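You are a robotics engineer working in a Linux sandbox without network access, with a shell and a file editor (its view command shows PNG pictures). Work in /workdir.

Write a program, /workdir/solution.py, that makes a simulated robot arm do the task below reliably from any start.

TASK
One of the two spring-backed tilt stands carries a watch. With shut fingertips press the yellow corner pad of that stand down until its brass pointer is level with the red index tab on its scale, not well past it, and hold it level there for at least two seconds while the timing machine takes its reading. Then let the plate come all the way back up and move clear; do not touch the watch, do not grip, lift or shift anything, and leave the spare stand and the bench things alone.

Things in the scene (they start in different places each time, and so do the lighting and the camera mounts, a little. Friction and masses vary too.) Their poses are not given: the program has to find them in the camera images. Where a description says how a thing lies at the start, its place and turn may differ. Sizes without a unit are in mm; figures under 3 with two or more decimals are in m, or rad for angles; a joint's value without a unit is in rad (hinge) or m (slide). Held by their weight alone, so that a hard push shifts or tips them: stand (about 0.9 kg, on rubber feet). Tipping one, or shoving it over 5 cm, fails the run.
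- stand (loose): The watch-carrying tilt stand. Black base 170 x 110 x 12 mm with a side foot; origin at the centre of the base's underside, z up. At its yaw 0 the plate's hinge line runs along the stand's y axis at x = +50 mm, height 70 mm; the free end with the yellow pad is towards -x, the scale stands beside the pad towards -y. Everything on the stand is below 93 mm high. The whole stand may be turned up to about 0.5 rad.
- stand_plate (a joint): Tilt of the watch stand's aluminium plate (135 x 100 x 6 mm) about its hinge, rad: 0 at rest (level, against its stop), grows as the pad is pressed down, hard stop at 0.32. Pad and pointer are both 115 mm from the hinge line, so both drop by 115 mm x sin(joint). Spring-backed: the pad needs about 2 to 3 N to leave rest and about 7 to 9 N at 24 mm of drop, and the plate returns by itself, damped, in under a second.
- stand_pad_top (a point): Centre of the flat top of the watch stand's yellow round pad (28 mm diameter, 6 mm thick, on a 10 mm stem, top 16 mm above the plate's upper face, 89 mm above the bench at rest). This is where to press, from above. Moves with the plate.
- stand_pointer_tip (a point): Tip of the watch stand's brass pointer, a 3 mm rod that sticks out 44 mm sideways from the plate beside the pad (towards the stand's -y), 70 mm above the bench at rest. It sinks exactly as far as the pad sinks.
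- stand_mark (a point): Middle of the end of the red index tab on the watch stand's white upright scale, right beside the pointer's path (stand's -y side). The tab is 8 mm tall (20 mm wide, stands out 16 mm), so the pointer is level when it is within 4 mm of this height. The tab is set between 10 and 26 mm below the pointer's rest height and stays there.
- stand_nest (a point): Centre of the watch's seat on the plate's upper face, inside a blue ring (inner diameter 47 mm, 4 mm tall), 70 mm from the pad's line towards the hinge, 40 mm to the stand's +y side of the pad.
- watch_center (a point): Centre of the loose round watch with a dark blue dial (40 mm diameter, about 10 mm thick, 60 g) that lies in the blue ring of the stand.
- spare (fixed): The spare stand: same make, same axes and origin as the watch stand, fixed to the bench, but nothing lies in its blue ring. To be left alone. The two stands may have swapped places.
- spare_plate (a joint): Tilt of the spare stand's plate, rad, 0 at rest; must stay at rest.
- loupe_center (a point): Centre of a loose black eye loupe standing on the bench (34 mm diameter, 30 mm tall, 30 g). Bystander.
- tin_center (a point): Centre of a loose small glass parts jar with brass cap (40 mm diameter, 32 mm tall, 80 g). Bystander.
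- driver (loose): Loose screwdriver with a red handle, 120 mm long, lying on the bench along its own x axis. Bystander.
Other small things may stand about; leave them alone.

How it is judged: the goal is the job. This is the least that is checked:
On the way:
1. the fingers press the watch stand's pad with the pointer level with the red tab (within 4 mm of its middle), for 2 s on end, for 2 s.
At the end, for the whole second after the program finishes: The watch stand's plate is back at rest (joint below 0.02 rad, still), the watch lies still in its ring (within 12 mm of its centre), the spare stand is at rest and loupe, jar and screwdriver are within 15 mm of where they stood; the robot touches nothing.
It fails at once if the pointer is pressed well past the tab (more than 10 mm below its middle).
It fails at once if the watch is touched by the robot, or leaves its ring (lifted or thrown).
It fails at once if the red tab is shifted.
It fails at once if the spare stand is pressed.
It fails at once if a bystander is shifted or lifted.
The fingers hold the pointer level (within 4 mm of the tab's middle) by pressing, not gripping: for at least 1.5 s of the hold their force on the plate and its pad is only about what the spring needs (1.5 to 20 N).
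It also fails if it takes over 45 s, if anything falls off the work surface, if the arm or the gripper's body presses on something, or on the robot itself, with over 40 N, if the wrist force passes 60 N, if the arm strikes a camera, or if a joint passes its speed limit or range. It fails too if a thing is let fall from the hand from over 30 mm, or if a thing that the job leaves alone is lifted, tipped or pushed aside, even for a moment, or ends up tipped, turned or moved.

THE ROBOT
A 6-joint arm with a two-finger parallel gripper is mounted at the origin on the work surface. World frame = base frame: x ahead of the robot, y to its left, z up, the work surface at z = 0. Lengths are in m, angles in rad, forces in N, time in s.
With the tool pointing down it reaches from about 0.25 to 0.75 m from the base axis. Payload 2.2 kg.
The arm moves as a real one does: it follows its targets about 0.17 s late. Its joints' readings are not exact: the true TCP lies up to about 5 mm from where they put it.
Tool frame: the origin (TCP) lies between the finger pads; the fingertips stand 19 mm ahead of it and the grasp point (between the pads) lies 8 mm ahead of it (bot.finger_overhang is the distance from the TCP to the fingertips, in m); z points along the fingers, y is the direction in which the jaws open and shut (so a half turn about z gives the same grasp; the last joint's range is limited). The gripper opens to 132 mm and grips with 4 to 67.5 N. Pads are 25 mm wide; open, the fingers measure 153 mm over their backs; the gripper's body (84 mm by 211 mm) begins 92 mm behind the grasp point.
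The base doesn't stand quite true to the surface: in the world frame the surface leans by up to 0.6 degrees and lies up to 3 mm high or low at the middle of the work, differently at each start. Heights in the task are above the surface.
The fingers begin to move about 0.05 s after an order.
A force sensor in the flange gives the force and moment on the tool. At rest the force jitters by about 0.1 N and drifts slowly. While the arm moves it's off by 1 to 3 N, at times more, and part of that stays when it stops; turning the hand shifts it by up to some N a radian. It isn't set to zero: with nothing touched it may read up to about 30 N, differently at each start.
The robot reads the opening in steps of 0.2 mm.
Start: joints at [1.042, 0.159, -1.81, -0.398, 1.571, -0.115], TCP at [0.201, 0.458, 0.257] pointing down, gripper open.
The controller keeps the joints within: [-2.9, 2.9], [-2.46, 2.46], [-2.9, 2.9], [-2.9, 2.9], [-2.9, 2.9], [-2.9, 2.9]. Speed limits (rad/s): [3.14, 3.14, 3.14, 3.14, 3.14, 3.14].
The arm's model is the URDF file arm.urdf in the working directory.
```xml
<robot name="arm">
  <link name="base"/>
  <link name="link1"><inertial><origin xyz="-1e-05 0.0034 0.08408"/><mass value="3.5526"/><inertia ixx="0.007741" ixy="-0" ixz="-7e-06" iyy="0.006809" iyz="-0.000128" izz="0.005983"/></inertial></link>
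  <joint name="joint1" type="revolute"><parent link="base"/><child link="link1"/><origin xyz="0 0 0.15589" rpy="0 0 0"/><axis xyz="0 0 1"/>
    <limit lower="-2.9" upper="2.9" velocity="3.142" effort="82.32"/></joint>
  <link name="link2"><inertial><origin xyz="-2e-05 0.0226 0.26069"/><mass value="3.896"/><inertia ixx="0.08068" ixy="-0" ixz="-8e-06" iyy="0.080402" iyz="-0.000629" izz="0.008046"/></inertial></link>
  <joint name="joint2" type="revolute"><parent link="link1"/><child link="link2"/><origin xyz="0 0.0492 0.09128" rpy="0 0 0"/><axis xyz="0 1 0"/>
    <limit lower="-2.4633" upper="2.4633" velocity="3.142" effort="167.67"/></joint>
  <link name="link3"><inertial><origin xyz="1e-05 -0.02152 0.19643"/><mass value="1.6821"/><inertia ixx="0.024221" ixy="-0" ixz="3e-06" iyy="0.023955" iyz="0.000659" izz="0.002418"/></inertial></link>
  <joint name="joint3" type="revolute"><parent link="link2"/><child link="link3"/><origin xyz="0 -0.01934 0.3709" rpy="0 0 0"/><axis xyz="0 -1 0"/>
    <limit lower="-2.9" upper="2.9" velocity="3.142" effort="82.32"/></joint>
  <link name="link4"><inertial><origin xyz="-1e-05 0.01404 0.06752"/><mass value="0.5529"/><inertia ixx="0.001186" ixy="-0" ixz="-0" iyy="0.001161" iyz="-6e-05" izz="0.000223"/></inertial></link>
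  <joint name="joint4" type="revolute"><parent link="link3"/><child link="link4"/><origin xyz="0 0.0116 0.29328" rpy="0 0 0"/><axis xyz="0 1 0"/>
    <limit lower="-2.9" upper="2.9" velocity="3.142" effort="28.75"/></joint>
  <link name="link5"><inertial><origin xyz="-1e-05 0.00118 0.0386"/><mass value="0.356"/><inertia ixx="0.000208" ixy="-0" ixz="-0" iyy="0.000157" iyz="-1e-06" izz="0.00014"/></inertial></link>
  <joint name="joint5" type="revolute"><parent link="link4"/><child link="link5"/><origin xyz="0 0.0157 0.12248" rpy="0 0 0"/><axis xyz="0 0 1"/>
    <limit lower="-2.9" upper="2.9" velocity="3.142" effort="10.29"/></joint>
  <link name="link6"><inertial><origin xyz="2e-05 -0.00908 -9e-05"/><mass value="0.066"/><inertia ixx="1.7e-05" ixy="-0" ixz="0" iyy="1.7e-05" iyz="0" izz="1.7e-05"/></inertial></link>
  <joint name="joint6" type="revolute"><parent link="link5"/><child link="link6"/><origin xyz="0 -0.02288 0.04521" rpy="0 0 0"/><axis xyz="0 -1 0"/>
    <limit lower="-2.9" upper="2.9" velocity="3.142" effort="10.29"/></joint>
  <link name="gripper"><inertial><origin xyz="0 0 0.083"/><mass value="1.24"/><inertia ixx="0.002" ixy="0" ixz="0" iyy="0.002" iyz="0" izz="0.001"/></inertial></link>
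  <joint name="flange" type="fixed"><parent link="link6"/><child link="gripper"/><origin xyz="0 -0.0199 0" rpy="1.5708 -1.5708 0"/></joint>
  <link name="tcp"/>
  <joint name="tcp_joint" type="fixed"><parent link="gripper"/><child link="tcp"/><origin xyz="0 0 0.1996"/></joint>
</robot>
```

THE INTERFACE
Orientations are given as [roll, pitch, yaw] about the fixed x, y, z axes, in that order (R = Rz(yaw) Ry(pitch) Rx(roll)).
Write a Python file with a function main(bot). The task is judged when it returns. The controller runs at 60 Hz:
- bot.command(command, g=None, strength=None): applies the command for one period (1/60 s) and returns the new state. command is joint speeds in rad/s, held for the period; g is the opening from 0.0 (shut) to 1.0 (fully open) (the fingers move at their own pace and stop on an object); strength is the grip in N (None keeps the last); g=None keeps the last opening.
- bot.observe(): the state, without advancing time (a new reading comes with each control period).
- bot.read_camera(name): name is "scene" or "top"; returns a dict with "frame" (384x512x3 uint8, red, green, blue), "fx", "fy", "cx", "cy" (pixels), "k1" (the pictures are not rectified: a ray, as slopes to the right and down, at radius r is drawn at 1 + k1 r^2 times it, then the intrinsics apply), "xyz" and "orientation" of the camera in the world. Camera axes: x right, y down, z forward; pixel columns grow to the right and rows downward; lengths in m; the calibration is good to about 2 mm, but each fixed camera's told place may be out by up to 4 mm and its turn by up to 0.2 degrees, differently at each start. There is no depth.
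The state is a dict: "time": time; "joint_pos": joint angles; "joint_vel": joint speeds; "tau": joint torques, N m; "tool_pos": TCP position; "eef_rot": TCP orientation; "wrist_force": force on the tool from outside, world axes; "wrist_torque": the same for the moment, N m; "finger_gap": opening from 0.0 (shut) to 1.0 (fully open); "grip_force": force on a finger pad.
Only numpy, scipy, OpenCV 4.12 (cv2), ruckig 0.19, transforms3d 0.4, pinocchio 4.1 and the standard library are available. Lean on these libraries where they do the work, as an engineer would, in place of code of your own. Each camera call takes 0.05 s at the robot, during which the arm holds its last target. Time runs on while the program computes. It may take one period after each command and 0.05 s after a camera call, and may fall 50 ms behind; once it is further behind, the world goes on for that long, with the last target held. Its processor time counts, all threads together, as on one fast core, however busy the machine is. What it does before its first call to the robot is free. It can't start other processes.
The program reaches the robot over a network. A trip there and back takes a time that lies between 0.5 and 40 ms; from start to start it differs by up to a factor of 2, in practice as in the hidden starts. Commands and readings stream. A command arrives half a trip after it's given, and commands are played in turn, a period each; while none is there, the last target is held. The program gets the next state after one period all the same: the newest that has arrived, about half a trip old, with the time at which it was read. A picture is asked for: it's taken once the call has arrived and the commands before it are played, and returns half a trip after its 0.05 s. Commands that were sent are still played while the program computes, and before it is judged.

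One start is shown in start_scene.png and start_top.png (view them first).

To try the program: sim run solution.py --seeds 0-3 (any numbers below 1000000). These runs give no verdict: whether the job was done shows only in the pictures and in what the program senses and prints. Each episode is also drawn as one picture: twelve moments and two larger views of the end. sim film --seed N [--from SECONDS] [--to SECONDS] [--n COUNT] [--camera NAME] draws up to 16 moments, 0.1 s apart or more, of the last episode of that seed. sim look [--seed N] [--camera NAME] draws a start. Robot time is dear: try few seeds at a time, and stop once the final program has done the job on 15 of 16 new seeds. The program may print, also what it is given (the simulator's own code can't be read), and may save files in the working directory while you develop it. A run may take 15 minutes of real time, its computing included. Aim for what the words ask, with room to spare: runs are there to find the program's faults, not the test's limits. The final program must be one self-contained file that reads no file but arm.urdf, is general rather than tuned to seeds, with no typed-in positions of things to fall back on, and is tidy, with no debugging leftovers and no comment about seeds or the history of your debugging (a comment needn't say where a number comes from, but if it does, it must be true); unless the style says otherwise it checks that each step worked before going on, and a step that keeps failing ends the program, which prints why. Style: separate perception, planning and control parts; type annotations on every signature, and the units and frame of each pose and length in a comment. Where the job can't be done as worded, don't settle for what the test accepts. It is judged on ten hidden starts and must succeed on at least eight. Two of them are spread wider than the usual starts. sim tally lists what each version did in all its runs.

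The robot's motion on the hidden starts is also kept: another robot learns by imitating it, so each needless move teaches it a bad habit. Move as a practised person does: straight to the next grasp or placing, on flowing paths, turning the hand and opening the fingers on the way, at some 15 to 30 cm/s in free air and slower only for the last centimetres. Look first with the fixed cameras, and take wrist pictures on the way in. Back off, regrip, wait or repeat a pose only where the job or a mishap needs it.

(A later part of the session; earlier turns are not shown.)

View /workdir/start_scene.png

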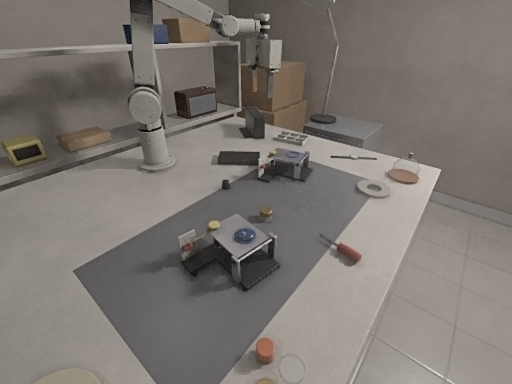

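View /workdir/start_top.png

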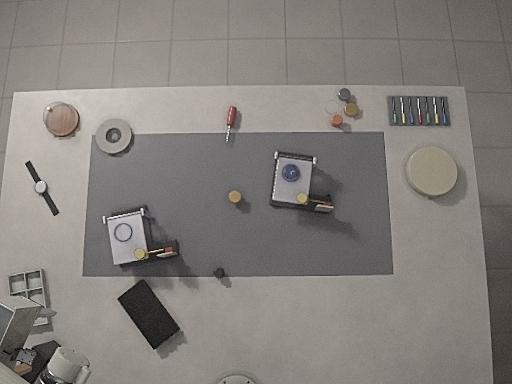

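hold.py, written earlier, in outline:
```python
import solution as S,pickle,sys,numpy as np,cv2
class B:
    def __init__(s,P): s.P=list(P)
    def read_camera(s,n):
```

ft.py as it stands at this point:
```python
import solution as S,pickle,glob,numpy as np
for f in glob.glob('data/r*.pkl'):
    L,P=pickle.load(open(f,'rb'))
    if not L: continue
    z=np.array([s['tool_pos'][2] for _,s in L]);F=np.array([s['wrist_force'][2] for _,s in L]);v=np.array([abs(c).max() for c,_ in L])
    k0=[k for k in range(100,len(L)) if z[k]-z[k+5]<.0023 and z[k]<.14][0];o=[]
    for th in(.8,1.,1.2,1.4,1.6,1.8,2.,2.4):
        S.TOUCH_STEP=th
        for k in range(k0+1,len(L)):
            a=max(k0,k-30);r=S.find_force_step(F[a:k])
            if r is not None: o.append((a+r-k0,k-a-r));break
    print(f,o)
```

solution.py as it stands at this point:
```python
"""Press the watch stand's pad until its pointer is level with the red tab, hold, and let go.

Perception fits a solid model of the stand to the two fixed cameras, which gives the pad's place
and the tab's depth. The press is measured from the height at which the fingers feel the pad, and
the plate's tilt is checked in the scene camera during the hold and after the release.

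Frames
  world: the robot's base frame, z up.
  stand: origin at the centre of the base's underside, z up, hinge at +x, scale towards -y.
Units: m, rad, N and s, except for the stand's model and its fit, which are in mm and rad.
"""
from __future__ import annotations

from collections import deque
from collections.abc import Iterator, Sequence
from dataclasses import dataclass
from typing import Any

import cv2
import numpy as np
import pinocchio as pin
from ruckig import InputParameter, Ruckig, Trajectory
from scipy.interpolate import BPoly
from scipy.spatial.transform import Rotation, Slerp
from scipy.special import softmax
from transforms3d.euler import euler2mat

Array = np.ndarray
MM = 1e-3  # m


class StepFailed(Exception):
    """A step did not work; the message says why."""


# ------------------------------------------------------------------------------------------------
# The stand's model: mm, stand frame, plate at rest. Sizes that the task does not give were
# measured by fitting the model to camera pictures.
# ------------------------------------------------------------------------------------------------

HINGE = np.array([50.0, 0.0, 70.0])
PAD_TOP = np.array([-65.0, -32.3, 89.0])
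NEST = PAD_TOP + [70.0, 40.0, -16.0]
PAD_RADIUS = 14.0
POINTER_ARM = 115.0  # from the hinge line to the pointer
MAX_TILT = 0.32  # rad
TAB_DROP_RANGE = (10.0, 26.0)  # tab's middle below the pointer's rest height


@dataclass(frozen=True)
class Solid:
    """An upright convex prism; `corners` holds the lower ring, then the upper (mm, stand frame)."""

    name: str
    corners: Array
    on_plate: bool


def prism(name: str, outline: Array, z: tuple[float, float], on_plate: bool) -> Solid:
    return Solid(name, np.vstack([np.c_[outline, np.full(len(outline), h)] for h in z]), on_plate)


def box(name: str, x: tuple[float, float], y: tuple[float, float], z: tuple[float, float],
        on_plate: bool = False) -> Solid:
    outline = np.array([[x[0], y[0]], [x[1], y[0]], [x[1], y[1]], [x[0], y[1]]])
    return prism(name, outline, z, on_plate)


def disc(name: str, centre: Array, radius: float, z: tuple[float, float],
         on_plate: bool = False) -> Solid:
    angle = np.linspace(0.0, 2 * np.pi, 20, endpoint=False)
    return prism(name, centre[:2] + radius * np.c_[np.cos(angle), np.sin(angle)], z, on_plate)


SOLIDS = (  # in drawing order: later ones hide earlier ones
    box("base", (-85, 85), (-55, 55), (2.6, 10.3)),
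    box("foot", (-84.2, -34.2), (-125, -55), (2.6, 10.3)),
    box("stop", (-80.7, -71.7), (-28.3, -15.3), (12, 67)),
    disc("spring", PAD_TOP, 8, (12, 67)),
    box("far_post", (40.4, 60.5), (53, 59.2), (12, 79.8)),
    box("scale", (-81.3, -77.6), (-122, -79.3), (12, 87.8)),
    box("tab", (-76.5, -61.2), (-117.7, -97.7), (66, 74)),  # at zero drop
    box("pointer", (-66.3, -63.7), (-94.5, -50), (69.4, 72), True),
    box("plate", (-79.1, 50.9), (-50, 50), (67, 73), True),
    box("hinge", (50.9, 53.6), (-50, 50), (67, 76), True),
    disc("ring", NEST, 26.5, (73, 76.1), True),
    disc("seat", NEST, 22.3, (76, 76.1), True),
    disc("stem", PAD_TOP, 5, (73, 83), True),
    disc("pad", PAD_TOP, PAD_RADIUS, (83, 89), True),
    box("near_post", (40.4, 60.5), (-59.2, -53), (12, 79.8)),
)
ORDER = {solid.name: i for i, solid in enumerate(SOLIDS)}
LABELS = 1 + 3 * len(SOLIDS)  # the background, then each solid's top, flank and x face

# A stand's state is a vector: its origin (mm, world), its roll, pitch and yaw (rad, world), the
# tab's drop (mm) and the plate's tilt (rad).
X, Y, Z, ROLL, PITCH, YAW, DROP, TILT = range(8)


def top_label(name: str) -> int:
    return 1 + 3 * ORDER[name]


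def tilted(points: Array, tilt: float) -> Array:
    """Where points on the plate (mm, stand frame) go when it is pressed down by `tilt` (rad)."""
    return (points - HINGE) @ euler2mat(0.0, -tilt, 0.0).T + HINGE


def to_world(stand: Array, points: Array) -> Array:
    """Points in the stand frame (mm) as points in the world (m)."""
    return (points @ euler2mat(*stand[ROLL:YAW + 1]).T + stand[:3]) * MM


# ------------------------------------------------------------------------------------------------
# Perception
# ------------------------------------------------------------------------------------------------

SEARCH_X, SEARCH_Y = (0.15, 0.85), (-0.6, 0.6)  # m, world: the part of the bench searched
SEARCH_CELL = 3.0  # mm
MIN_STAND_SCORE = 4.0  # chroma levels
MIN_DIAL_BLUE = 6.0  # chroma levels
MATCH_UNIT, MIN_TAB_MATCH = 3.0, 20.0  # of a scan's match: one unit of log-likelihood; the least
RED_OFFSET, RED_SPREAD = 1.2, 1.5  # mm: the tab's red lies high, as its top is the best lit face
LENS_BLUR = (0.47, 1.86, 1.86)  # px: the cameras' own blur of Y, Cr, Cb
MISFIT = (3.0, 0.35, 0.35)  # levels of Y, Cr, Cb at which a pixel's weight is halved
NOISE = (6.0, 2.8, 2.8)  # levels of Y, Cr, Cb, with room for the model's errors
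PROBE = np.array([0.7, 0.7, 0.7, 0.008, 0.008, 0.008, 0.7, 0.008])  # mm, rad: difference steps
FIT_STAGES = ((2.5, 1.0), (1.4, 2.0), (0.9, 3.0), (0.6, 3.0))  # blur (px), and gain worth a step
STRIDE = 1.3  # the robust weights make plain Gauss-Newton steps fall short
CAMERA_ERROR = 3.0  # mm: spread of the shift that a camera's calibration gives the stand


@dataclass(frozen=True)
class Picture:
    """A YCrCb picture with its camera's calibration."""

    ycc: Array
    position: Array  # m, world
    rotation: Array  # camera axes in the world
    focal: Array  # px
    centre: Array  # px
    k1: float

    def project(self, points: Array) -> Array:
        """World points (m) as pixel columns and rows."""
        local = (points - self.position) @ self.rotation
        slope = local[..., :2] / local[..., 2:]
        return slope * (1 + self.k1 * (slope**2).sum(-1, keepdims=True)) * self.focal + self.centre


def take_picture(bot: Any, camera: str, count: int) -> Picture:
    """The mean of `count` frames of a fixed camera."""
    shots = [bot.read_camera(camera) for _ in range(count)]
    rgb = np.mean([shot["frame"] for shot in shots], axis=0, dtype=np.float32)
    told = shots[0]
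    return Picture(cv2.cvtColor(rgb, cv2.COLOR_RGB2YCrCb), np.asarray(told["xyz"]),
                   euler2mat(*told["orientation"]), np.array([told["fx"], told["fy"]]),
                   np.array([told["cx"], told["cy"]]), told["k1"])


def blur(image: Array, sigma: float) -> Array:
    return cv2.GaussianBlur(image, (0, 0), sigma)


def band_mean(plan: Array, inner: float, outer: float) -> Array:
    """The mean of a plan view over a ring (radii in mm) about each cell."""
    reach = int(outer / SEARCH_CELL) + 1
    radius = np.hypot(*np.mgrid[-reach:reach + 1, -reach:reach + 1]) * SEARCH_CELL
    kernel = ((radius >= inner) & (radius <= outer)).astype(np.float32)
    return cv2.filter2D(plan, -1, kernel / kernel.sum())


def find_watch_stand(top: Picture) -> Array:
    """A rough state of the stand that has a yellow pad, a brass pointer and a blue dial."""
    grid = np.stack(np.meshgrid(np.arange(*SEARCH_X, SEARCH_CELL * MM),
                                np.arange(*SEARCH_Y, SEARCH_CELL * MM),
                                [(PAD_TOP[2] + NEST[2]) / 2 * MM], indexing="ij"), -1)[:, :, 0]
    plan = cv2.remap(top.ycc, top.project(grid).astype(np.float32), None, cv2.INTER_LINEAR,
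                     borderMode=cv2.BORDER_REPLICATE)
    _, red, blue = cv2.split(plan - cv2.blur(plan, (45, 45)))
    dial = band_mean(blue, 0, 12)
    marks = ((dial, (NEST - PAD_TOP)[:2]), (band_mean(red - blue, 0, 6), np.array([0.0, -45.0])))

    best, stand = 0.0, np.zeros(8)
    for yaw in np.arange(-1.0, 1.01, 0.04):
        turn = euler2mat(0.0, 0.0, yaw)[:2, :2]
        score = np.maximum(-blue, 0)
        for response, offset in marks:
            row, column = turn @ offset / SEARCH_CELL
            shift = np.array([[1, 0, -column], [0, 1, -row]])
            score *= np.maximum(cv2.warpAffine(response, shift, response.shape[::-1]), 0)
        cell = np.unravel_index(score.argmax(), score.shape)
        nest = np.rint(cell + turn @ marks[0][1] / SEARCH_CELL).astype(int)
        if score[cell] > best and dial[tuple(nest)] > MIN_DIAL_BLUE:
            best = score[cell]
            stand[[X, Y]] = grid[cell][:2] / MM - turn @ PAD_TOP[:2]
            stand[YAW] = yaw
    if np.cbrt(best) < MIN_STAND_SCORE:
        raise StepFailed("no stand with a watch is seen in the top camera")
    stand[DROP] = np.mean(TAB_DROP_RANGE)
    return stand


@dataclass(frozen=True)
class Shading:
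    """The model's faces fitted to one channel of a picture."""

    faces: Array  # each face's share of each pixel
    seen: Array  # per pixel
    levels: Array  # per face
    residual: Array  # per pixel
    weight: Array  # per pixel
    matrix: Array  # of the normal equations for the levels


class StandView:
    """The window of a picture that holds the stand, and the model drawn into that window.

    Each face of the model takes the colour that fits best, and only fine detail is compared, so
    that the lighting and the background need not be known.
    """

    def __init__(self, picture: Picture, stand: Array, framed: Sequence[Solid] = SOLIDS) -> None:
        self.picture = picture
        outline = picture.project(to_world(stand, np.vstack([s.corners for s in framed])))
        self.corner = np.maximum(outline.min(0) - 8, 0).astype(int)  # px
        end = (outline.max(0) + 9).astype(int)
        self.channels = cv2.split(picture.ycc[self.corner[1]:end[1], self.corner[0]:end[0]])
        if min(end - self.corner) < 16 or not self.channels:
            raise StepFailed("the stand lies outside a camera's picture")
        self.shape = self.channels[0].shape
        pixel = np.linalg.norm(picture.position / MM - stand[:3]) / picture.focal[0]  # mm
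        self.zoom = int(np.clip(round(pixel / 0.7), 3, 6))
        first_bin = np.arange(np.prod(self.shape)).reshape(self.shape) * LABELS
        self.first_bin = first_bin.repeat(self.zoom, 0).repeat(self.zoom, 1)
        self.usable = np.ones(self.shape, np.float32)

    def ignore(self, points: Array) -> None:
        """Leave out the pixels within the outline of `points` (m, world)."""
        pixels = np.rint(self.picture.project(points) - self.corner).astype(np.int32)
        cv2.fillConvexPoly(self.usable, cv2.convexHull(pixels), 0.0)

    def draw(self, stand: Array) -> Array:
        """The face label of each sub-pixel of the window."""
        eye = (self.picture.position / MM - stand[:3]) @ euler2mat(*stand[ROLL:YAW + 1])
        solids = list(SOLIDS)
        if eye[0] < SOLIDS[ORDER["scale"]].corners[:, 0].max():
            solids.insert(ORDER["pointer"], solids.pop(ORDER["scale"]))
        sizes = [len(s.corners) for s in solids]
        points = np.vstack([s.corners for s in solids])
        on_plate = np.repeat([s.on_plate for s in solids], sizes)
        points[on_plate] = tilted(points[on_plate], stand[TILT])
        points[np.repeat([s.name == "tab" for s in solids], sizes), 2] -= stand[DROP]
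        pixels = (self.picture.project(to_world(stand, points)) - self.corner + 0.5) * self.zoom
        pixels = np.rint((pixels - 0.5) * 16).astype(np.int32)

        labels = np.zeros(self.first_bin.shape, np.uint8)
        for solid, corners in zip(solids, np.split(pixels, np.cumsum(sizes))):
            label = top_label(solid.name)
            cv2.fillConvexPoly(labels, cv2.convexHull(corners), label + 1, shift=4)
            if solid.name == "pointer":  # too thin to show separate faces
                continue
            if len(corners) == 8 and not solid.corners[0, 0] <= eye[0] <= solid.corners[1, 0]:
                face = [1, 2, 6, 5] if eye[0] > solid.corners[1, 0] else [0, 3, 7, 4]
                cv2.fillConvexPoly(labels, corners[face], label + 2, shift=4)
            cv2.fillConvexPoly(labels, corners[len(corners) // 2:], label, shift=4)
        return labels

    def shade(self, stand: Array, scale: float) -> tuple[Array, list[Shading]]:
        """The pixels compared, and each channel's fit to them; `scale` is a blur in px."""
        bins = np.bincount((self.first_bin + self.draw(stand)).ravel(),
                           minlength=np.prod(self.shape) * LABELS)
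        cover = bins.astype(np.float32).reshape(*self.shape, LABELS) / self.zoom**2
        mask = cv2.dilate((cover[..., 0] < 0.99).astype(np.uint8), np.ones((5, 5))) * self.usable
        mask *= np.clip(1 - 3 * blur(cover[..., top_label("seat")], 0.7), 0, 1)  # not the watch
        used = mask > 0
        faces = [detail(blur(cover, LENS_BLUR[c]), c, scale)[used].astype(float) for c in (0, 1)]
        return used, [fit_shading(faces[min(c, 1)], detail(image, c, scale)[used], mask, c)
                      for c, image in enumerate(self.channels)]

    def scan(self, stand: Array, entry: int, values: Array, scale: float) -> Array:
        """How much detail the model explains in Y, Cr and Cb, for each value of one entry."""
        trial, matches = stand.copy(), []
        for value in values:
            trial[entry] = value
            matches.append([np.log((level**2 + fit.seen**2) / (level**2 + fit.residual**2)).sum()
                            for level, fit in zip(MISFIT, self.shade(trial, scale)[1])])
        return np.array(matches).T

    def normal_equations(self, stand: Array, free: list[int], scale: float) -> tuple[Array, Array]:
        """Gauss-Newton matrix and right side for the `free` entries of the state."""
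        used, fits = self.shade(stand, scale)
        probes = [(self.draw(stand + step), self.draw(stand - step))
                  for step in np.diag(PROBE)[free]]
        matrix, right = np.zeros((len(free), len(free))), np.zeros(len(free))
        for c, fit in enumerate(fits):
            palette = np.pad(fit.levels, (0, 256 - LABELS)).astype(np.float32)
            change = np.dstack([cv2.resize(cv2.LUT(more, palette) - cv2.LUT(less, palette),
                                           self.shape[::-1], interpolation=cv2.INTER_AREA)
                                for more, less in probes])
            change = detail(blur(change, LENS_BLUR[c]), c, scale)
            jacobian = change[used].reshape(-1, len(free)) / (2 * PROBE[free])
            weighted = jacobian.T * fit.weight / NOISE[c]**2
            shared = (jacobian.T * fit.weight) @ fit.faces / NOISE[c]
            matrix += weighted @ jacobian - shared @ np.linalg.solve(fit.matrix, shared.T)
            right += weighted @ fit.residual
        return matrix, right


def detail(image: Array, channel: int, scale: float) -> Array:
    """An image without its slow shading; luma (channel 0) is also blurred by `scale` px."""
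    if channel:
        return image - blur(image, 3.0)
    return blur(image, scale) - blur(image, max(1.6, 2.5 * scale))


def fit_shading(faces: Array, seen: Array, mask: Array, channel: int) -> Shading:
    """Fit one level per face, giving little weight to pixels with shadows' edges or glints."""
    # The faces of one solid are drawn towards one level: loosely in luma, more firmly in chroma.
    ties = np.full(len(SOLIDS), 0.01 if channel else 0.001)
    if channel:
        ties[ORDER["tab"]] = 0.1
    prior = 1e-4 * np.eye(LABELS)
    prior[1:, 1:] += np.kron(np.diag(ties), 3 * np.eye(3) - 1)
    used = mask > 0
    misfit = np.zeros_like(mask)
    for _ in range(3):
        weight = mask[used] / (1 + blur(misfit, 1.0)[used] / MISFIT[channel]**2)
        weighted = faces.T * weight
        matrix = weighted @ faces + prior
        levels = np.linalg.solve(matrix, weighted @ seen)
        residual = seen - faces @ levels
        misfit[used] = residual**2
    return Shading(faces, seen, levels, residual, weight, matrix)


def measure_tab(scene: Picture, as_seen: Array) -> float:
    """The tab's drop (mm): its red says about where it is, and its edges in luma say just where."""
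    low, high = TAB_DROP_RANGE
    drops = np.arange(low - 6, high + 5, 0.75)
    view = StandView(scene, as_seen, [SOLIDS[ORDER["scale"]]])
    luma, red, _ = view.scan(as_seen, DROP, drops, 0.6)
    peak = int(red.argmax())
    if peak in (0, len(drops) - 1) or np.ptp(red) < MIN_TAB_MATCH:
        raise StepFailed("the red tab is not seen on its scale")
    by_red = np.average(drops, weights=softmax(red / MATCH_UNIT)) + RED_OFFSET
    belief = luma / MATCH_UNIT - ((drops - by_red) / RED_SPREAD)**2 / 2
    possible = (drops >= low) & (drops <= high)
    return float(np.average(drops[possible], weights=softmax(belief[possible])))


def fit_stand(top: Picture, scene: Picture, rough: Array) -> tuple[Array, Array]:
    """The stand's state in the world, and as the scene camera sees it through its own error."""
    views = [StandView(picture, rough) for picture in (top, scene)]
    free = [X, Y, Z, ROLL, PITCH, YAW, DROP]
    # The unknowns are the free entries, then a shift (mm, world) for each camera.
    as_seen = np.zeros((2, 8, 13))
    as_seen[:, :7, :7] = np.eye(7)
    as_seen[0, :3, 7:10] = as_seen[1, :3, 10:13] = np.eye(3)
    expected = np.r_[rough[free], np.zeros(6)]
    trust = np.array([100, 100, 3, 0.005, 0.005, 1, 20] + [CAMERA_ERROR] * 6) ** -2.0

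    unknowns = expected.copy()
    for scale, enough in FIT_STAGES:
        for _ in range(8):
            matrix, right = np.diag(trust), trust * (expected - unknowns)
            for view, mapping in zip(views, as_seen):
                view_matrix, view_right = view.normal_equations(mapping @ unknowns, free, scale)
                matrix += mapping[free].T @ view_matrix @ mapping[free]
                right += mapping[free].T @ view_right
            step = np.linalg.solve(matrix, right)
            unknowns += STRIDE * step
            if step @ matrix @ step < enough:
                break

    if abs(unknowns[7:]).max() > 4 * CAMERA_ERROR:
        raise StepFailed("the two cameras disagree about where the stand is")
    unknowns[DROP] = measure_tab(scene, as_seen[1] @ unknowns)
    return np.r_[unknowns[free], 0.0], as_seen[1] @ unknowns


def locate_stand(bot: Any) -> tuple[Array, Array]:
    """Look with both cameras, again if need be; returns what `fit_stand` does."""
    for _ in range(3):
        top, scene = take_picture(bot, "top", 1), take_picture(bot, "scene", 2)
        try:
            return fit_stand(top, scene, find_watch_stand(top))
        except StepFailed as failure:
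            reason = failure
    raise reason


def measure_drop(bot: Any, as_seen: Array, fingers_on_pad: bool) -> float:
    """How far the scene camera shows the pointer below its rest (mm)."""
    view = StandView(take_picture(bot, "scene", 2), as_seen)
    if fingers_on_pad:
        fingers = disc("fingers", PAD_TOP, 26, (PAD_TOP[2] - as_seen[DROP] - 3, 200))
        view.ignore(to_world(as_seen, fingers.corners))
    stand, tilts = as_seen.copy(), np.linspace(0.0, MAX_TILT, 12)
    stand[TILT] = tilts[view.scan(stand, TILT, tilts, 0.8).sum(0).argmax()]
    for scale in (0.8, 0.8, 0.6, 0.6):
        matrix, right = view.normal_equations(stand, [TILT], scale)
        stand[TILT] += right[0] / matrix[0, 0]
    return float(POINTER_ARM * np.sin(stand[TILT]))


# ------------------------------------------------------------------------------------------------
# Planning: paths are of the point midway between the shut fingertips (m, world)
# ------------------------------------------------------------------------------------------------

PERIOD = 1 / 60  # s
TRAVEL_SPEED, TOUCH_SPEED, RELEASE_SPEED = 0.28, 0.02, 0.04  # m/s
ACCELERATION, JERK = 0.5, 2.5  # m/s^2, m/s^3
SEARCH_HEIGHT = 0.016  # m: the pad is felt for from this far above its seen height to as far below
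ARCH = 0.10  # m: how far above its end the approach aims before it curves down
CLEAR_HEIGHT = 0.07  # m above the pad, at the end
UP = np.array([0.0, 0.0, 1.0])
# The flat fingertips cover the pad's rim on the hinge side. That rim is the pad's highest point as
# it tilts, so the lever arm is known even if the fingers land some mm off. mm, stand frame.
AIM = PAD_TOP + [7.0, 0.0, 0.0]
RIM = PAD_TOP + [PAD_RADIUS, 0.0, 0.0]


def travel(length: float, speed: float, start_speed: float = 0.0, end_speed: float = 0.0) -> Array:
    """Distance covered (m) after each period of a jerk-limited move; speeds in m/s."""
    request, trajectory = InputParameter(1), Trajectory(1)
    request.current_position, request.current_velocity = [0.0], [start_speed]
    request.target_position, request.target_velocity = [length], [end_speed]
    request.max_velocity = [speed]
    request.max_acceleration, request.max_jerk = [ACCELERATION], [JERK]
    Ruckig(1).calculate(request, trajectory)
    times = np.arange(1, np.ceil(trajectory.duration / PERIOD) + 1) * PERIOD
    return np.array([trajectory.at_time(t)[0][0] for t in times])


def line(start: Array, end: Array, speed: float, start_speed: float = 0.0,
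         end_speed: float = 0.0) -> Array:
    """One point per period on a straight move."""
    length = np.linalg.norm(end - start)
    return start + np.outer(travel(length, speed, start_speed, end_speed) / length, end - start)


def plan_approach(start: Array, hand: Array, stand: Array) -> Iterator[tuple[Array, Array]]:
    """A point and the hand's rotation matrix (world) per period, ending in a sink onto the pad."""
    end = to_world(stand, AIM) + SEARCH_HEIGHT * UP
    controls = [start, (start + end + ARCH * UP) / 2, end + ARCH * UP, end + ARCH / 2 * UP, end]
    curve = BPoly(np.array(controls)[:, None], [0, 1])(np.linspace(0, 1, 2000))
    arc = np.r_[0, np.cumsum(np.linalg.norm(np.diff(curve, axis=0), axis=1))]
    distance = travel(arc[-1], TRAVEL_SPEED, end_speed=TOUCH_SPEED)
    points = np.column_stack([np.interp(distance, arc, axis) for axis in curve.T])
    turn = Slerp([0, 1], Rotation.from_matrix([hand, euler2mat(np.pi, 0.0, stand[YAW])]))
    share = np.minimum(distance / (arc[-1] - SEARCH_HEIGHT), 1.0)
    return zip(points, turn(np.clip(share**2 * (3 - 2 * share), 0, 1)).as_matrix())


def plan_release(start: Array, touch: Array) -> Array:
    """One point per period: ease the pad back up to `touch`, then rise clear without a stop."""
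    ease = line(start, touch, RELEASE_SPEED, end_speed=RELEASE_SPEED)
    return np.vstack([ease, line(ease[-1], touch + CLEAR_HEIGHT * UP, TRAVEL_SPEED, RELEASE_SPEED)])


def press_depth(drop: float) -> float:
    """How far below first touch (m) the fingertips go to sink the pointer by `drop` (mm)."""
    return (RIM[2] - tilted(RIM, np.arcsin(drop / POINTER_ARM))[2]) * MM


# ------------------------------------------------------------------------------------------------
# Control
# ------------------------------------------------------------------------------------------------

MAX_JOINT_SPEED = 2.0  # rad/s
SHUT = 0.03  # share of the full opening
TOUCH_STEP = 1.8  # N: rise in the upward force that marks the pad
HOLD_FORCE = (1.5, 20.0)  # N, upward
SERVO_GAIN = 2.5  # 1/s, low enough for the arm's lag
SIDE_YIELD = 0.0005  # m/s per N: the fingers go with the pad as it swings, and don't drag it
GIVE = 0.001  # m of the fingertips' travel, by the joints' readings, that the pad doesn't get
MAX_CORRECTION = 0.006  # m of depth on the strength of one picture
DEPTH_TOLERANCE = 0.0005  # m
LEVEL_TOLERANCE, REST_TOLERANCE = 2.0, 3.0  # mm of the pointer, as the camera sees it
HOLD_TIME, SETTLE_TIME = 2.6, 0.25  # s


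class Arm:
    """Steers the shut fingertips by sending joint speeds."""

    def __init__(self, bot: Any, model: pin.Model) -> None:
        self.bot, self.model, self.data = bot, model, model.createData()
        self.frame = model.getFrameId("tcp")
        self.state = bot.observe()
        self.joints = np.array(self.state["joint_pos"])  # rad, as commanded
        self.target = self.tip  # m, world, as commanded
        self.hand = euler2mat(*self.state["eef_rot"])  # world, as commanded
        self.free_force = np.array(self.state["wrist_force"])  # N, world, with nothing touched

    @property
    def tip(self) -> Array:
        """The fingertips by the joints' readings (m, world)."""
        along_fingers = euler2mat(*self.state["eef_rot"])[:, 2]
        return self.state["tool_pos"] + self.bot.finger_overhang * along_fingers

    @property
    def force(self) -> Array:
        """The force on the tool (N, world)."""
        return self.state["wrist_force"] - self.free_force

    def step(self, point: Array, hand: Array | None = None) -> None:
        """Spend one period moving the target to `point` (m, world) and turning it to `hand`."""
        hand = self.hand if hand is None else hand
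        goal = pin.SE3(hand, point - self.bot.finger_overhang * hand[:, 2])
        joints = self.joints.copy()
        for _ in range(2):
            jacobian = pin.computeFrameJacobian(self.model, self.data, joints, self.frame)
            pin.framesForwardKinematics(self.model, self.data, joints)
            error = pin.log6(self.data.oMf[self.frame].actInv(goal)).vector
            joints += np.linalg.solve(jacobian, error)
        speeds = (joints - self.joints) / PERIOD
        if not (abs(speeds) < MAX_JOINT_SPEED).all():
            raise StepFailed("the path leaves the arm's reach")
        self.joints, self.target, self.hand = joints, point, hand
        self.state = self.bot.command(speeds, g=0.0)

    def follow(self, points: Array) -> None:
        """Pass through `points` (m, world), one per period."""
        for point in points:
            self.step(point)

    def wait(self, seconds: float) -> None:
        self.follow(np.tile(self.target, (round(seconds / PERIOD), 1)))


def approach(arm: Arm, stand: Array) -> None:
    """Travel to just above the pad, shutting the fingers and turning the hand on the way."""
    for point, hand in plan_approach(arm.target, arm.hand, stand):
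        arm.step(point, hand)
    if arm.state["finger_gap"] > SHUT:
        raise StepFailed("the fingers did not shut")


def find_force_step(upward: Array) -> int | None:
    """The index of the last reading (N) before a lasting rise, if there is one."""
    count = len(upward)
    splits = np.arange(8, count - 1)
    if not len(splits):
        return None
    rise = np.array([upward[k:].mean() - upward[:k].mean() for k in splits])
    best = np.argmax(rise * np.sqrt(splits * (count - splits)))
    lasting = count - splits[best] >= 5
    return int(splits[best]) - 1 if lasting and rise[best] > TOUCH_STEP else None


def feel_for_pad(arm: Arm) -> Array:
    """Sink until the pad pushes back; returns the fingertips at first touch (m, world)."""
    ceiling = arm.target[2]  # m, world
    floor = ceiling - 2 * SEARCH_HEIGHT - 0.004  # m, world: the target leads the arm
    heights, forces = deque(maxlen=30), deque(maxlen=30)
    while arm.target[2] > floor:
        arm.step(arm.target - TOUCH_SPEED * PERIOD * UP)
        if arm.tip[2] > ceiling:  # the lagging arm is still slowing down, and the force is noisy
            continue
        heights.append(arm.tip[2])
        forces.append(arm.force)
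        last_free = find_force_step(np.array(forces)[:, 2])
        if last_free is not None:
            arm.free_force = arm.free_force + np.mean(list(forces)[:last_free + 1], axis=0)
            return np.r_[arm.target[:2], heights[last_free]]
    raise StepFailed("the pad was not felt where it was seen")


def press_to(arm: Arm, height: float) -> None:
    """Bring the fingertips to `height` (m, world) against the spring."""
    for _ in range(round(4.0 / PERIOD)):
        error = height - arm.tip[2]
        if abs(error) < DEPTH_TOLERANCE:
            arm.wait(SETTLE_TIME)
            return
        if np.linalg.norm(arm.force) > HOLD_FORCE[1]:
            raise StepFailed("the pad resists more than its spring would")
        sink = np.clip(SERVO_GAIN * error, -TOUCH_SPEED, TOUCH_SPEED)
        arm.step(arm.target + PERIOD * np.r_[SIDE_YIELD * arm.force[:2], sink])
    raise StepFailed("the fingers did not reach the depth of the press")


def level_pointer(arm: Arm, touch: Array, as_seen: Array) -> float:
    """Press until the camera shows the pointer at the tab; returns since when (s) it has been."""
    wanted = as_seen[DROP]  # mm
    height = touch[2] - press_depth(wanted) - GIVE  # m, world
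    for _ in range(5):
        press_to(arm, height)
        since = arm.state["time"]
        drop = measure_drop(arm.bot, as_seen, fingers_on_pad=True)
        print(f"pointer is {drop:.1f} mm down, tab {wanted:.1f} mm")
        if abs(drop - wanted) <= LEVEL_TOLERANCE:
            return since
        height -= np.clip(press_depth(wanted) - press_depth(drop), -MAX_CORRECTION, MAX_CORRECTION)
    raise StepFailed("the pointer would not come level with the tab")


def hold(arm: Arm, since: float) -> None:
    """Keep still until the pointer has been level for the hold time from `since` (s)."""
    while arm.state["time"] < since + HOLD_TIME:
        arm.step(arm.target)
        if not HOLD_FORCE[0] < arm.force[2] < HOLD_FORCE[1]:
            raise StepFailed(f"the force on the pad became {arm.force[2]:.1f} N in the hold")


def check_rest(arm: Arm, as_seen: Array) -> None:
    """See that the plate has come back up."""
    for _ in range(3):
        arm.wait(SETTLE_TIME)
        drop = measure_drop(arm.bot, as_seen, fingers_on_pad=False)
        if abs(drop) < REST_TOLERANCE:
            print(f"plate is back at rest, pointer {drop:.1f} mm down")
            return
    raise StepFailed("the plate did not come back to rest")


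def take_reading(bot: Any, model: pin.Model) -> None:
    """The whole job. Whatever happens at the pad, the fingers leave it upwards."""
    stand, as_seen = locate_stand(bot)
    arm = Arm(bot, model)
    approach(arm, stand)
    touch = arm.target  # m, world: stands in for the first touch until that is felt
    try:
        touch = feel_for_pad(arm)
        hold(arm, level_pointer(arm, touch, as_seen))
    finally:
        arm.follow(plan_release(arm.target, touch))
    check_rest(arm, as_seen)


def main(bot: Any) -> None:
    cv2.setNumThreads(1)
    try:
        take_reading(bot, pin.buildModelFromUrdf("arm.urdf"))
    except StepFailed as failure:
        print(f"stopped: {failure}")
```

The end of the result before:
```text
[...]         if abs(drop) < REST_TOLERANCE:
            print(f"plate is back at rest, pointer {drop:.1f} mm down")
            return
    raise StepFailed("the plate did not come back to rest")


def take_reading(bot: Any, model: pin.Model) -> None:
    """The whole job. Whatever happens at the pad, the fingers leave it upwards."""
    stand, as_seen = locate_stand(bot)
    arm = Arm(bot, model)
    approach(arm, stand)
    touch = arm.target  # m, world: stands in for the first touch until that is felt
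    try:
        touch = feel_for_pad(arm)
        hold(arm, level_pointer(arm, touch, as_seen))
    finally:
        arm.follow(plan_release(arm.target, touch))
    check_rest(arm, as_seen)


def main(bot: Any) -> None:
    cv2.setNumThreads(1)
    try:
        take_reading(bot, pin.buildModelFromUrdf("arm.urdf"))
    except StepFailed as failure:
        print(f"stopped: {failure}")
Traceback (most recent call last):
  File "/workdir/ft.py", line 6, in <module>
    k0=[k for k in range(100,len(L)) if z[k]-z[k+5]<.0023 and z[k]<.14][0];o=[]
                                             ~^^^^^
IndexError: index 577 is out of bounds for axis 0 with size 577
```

```bash
cd /workdir; python - <<'E'
s=open('solution.py').read()
def rep(a,b):
    global s
    assert s.count(a)==1,a
    s=s.replace(a,b)
a=s.index("def band_mean");b=s.index("def find_watch_stand")
s=s[:a]+'''def disc_mean(plan: Array, radius: float) -> Array:
    """The mean of a plan view within `radius` (mm) of each cell."""
    size = 2 * round(radius / SEARCH_CELL) + 1
    kernel = cv2.getStructuringElement(cv2.MORPH_ELLIPSE, (size, size))
    return cv2.filter2D(plan, -1, kernel / kernel.sum())


def at_offset(plan: Array, offset: Array) -> Array:
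    """For each cell of a plan view, the value at `offset` (mm, world x and y) from it."""
    row, column = offset / SEARCH_CELL
    return cv2.warpAffine(plan, np.array([[1, 0, -column], [0, 1, -row]]), plan.shape[::-1])


'''+s[b:]
a=s.index("    dial = band_mean");b=s.index("            best = score[cell]")
s=s[:a]+'''    pad, dial, brass = -blue, disc_mean(blue, 12), disc_mean(red - blue, 6)
    dial[dial < MIN_DIAL_BLUE] = 0  # an empty ring
    to_dial = (NEST - PAD_TOP)[:2]  # mm, stand frame
    to_pointer = (SOLIDS[ORDER["pointer"]].corners.mean(0) - PAD_TOP)[:2]  # mm, stand frame

    best, stand = 0.0, np.zeros(8)
    for yaw in np.arange(-1.0, 1.01, 0.04):
        turn = euler2mat(0.0, 0.0, yaw)[:2, :2]
        score = (pad.clip(0) * at_offset(dial, turn @ to_dial)
                 * at_offset(brass, turn @ to_pointer).clip(0))
        cell = np.unravel_index(score.argmax(), score.shape)
        if score[cell] > best:
'''+s[b:]
rep("MIN_DIAL_BLUE = 6.0","MIN_DIAL_BLUE = 5.0")
rep("MATCH_UNIT, MIN_TAB_MATCH = 3.0, 20.0  # of a scan's match: one unit of log-likelihood; the least\n","MATCH_UNIT = 3.0  # of a scan's match, per unit of log-likelihood\nMIN_TAB_MATCH = 20.0  # of a scan's match, for the tab to count as seen\n")
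rep("FIT_STAGES = ((2.5, 1.0), (1.4, 2.0), (0.9, 3.0), (0.6, 3.0))  # blur (px), and gain worth a step","FIT_STAGES = ((2.5, 1.0), (1.4, 2.0), (0.9, 3.0), (0.6, 3.0))  # blur (px), least useful cost drop")
rep("# mm: the tab's red lies high, as its top is the best lit face","# mm: the tab's red lies high, as its top is usually best lit")
rep("Sizes that the task does not give were\n# measured by fitting the model to camera pictures.","The sizes are the task's, filled in and\n# adjusted to how the stand looks, mostly by fitting the model to camera pictures.")
rep("    low, high = TAB_DROP_RANGE\n","    low, high = TAB_DROP_RANGE  # mm\n")
rep('''    """The stand's state in the world, and as the scene camera sees it through its own error."""''','''    """The stand's state in the world, and `as_seen`: shifted by the scene camera's own error."""''')
open('solution.py','w').write(s)
E
awk 'length>100' solution.py; sed -i 's/range(100,len(L))/range(100,len(L)-5)/' ft.py; python ft.py
cat > det.py <<'E'
import solution as S,pickle,numpy as np,glob
from hold import B
np.set_printoptions(precision=2,suppress=True,linewidth=200)
D=[[(n,0,f) for n in d for f in d[n]] for d in [pickle.load(open(f,'rb')) for f in sorted(glob.glob('data/s*.pkl'))]]+[pickle.load(open(f,'rb'))[1] for f in glob.glob('data/r*.pkl')]
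for P in D:
    b=B(P);top,sc=S.take_picture(b,'top',1),S.take_picture(b,'scene',2);r=S.find_watch_stand(top);st,seen=S.fit_stand(top,sc,r);print(st[[0,1,5,6]],(r-st)[[0,1,5]])
E
OMP_NUM_THREADS=1 OPENBLAS_NUM_THREADS=1 python det.py
```

View /workdir/pics/part_0_13.png

```text
data/r349699.pkl [(33, 6), (33, 6), (33, 6), (33, 6), (33, 6), (33, 6), (33, 6), (33, 6)]
data/r347080.pkl [(34, 6), (34, 6), (34, 6), (34, 6), (34, 6), (34, 6), (34, 6), (34, 6)]
data/r341792.pkl [(38, 6), (38, 6), (38, 6), (38, 6), (38, 6), (38, 6), (38, 6), (38, 6)]
data/r383570.pkl [(18, 6), (17, 20), (35, 6), (35, 6), (35, 6), (35, 6), (35, 6), (35, 6)]
data/r379980.pkl [(40, 6), (40, 6), (40, 6), (40, 6), (40, 6), (40, 6), (40, 6), (40, 6)]
data/r351173.pkl [(30, 6), (30, 6), (30, 6), (30, 6), (30, 6), (30, 6), (30, 6), (30, 6)]
[606.95 312.1   -0.48  10.81] [2.62 1.53 0.  ]
[ 468.64 -214.96    0.45   22.51] [0.1  0.63 0.03]
[593.72 199.59  -0.41  21.37] [ 0.73 -0.15  0.01]
[ 434.36 -210.36    0.08   20.68] [-3.34 -8.4   0.08]
[593.71 350.07  -0.42  22.99] [ 0.74 -0.63  0.02]
[ 406.52 -252.71   -0.21   24.34] [-4.21 -4.76  0.05]
[550.8  206.51  -0.12  25.71] [ 1.52  4.02 -0.04]
[ 499.64 -312.73   -0.27   17.47] [-2.25 -7.19 -0.01]
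[ 469.44 -215.53    0.45   22.26] [ 2.3  -4.8   0.03]
[593.6  201.27  -0.41  21.1 ] [ 0.85 -1.83  0.01]
[516.05 159.07  -0.47  14.49] [-2.48 -1.53  0.03]
[595.3  301.85  -0.35  22.1 ] [ 1.91 -0.51 -0.01]
[ 542.49 -132.     -0.24   18.  ] [ 2.33 -2.08 -0.  ]
[ 607.08 -203.07   -0.32   13.59] [-1.22 -2.72  0.  ]
```

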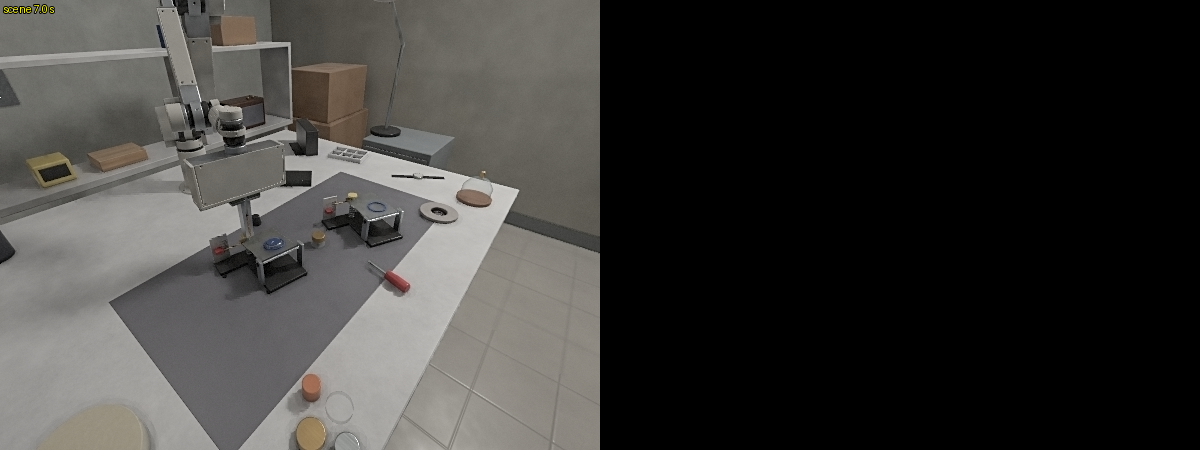

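```bash
cd /workdir; python - <<'E'
s=open('solution.py').read()
s=s.replace('''    stand, as_seen = locate_stand(bot)
''','''    stand, as_seen = locate_stand(bot)
    print(f"watch stand at x {stand[X]:.0f} mm, y {stand[Y]:.0f} mm, yaw {stand[YAW]:.2f} rad")
''')
open('solution.py','w').write(s)
E
sim run solution.py --seeds 1000-1007 | tee /tmp/a.txt
```

```text
seed 1000: ran (14.16 s, 1.74 s of it while the program computed)
  peaks (forces smoothed over 0.04 s; joint_speed as a share of its limit): {'wrist_N': 9.55, 'joint_speed': 0.26}
  printed:
    watch stand at x 549 mm, y -296 mm, yaw -0.30 rad
    pointer is 24.7 mm down, tab 25.2 mm
    plate is back at rest, pointer 0.0 mm down
seed 1001: ran (11.19 s, 0.92 s of it while the program computed)
  peaks (forces smoothed over 0.04 s; joint_speed as a share of its limit): {'wrist_N': 7.87, 'joint_speed': 0.19}
  printed:
    watch stand at x 577 mm, y 164 mm, yaw 0.35 rad
    pointer is 14.4 mm down, tab 13.2 mm
    plate is back at rest, pointer 0.1 mm down
seed 1002: ran (13.14 s, 1.27 s of it while the program computed)
  peaks (forces smoothed over 0.04 s; joint_speed as a share of its limit): {'wrist_N': 8.89, 'joint_speed': 0.24}
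  printed:
    watch stand at x 582 mm, y -242 mm, yaw -0.11 rad
    pointer is 21.7 mm down, tab 22.0 mm
    plate is back at rest, pointer 0.2 mm down
seed 1003: ran (11.84 s, 0.86 s of it while the program computed)
  peaks (forces smoothed over 0.04 s; joint_speed as a share of its limit): {'wrist_N': 9.24, 'joint_speed': 0.19}
  printed:
    watch stand at x 552 mm, y 188 mm, yaw 0.17 rad
    pointer is 23.1 mm down, tab 23.0 mm
    plate is back at rest, pointer -0.2 mm down
seed 1004: ran (11.71 s, 1.18 s of it while the program computed)
  peaks (forces smoothed over 0.04 s; joint_speed as a share of its limit): {'wrist_N': 8.85, 'joint_speed': 0.22}
  printed:
    watch stand at x 608 mm, y 260 mm, yaw -0.12 rad
    pointer is 19.2 mm down, tab 18.5 mm
    plate is back at rest, pointer 0.0 mm down
seed 1005: ran (11.25 s, 1.14 s of it while the program computed)
  peaks (forces smoothed over 0.04 s; joint_speed as a share of its limit): {'wrist_N': 9.33, 'joint_speed': 0.18}
  printed:
    watch stand at x 525 mm, y 304 mm, yaw 0.14 rad
    pointer is 17.1 mm down, tab 17.6 mm
    plate is back at rest, pointer 0.2 mm down
seed 1006: ran (13.37 s, 1.83 s of it while the program computed)
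  peaks (forces smoothed over 0.04 s; joint_speed as a share of its limit): {'wrist_N': 8.28, 'joint_speed': 0.25}
  printed:
    watch stand at x 555 mm, y -264 mm, yaw -0.26 rad
    pointer is 16.8 mm down, tab 17.3 mm
    plate is back at rest, pointer 0.3 mm down
seed 1007: ran (12.32 s, 1.28 s of it while the program computed)
  peaks (forces smoothed over 0.04 s; joint_speed as a share of its limit): {'wrist_N': 8.53, 'joint_speed': 0.24}
  printed:
    watch stand at x 529 mm, y -91 mm, yaw -0.30 rad
    pointer is 18.9 mm down, tab 18.6 mm
    plate is back at rest, pointer -0.1 mm down
seed 1000 drawn, picture: /workdir/pics/film_24_1000.png
seed 1001 drawn, picture: /workdir/pics/film_24_1001.png
seed 1002 drawn, picture: /workdir/pics/film_24_1002.png
seed 1003 drawn, picture: /workdir/pics/film_24_1003.png
seed 1004 drawn, picture: /workdir/pics/film_24_1004.png
seed 1005 drawn, picture: /workdir/pics/film_24_1005.png
seed 1006 drawn, picture: /workdir/pics/film_24_1006.png
seed 1007 drawn, picture: /workdir/pics/film_24_1007.png
8 run
```

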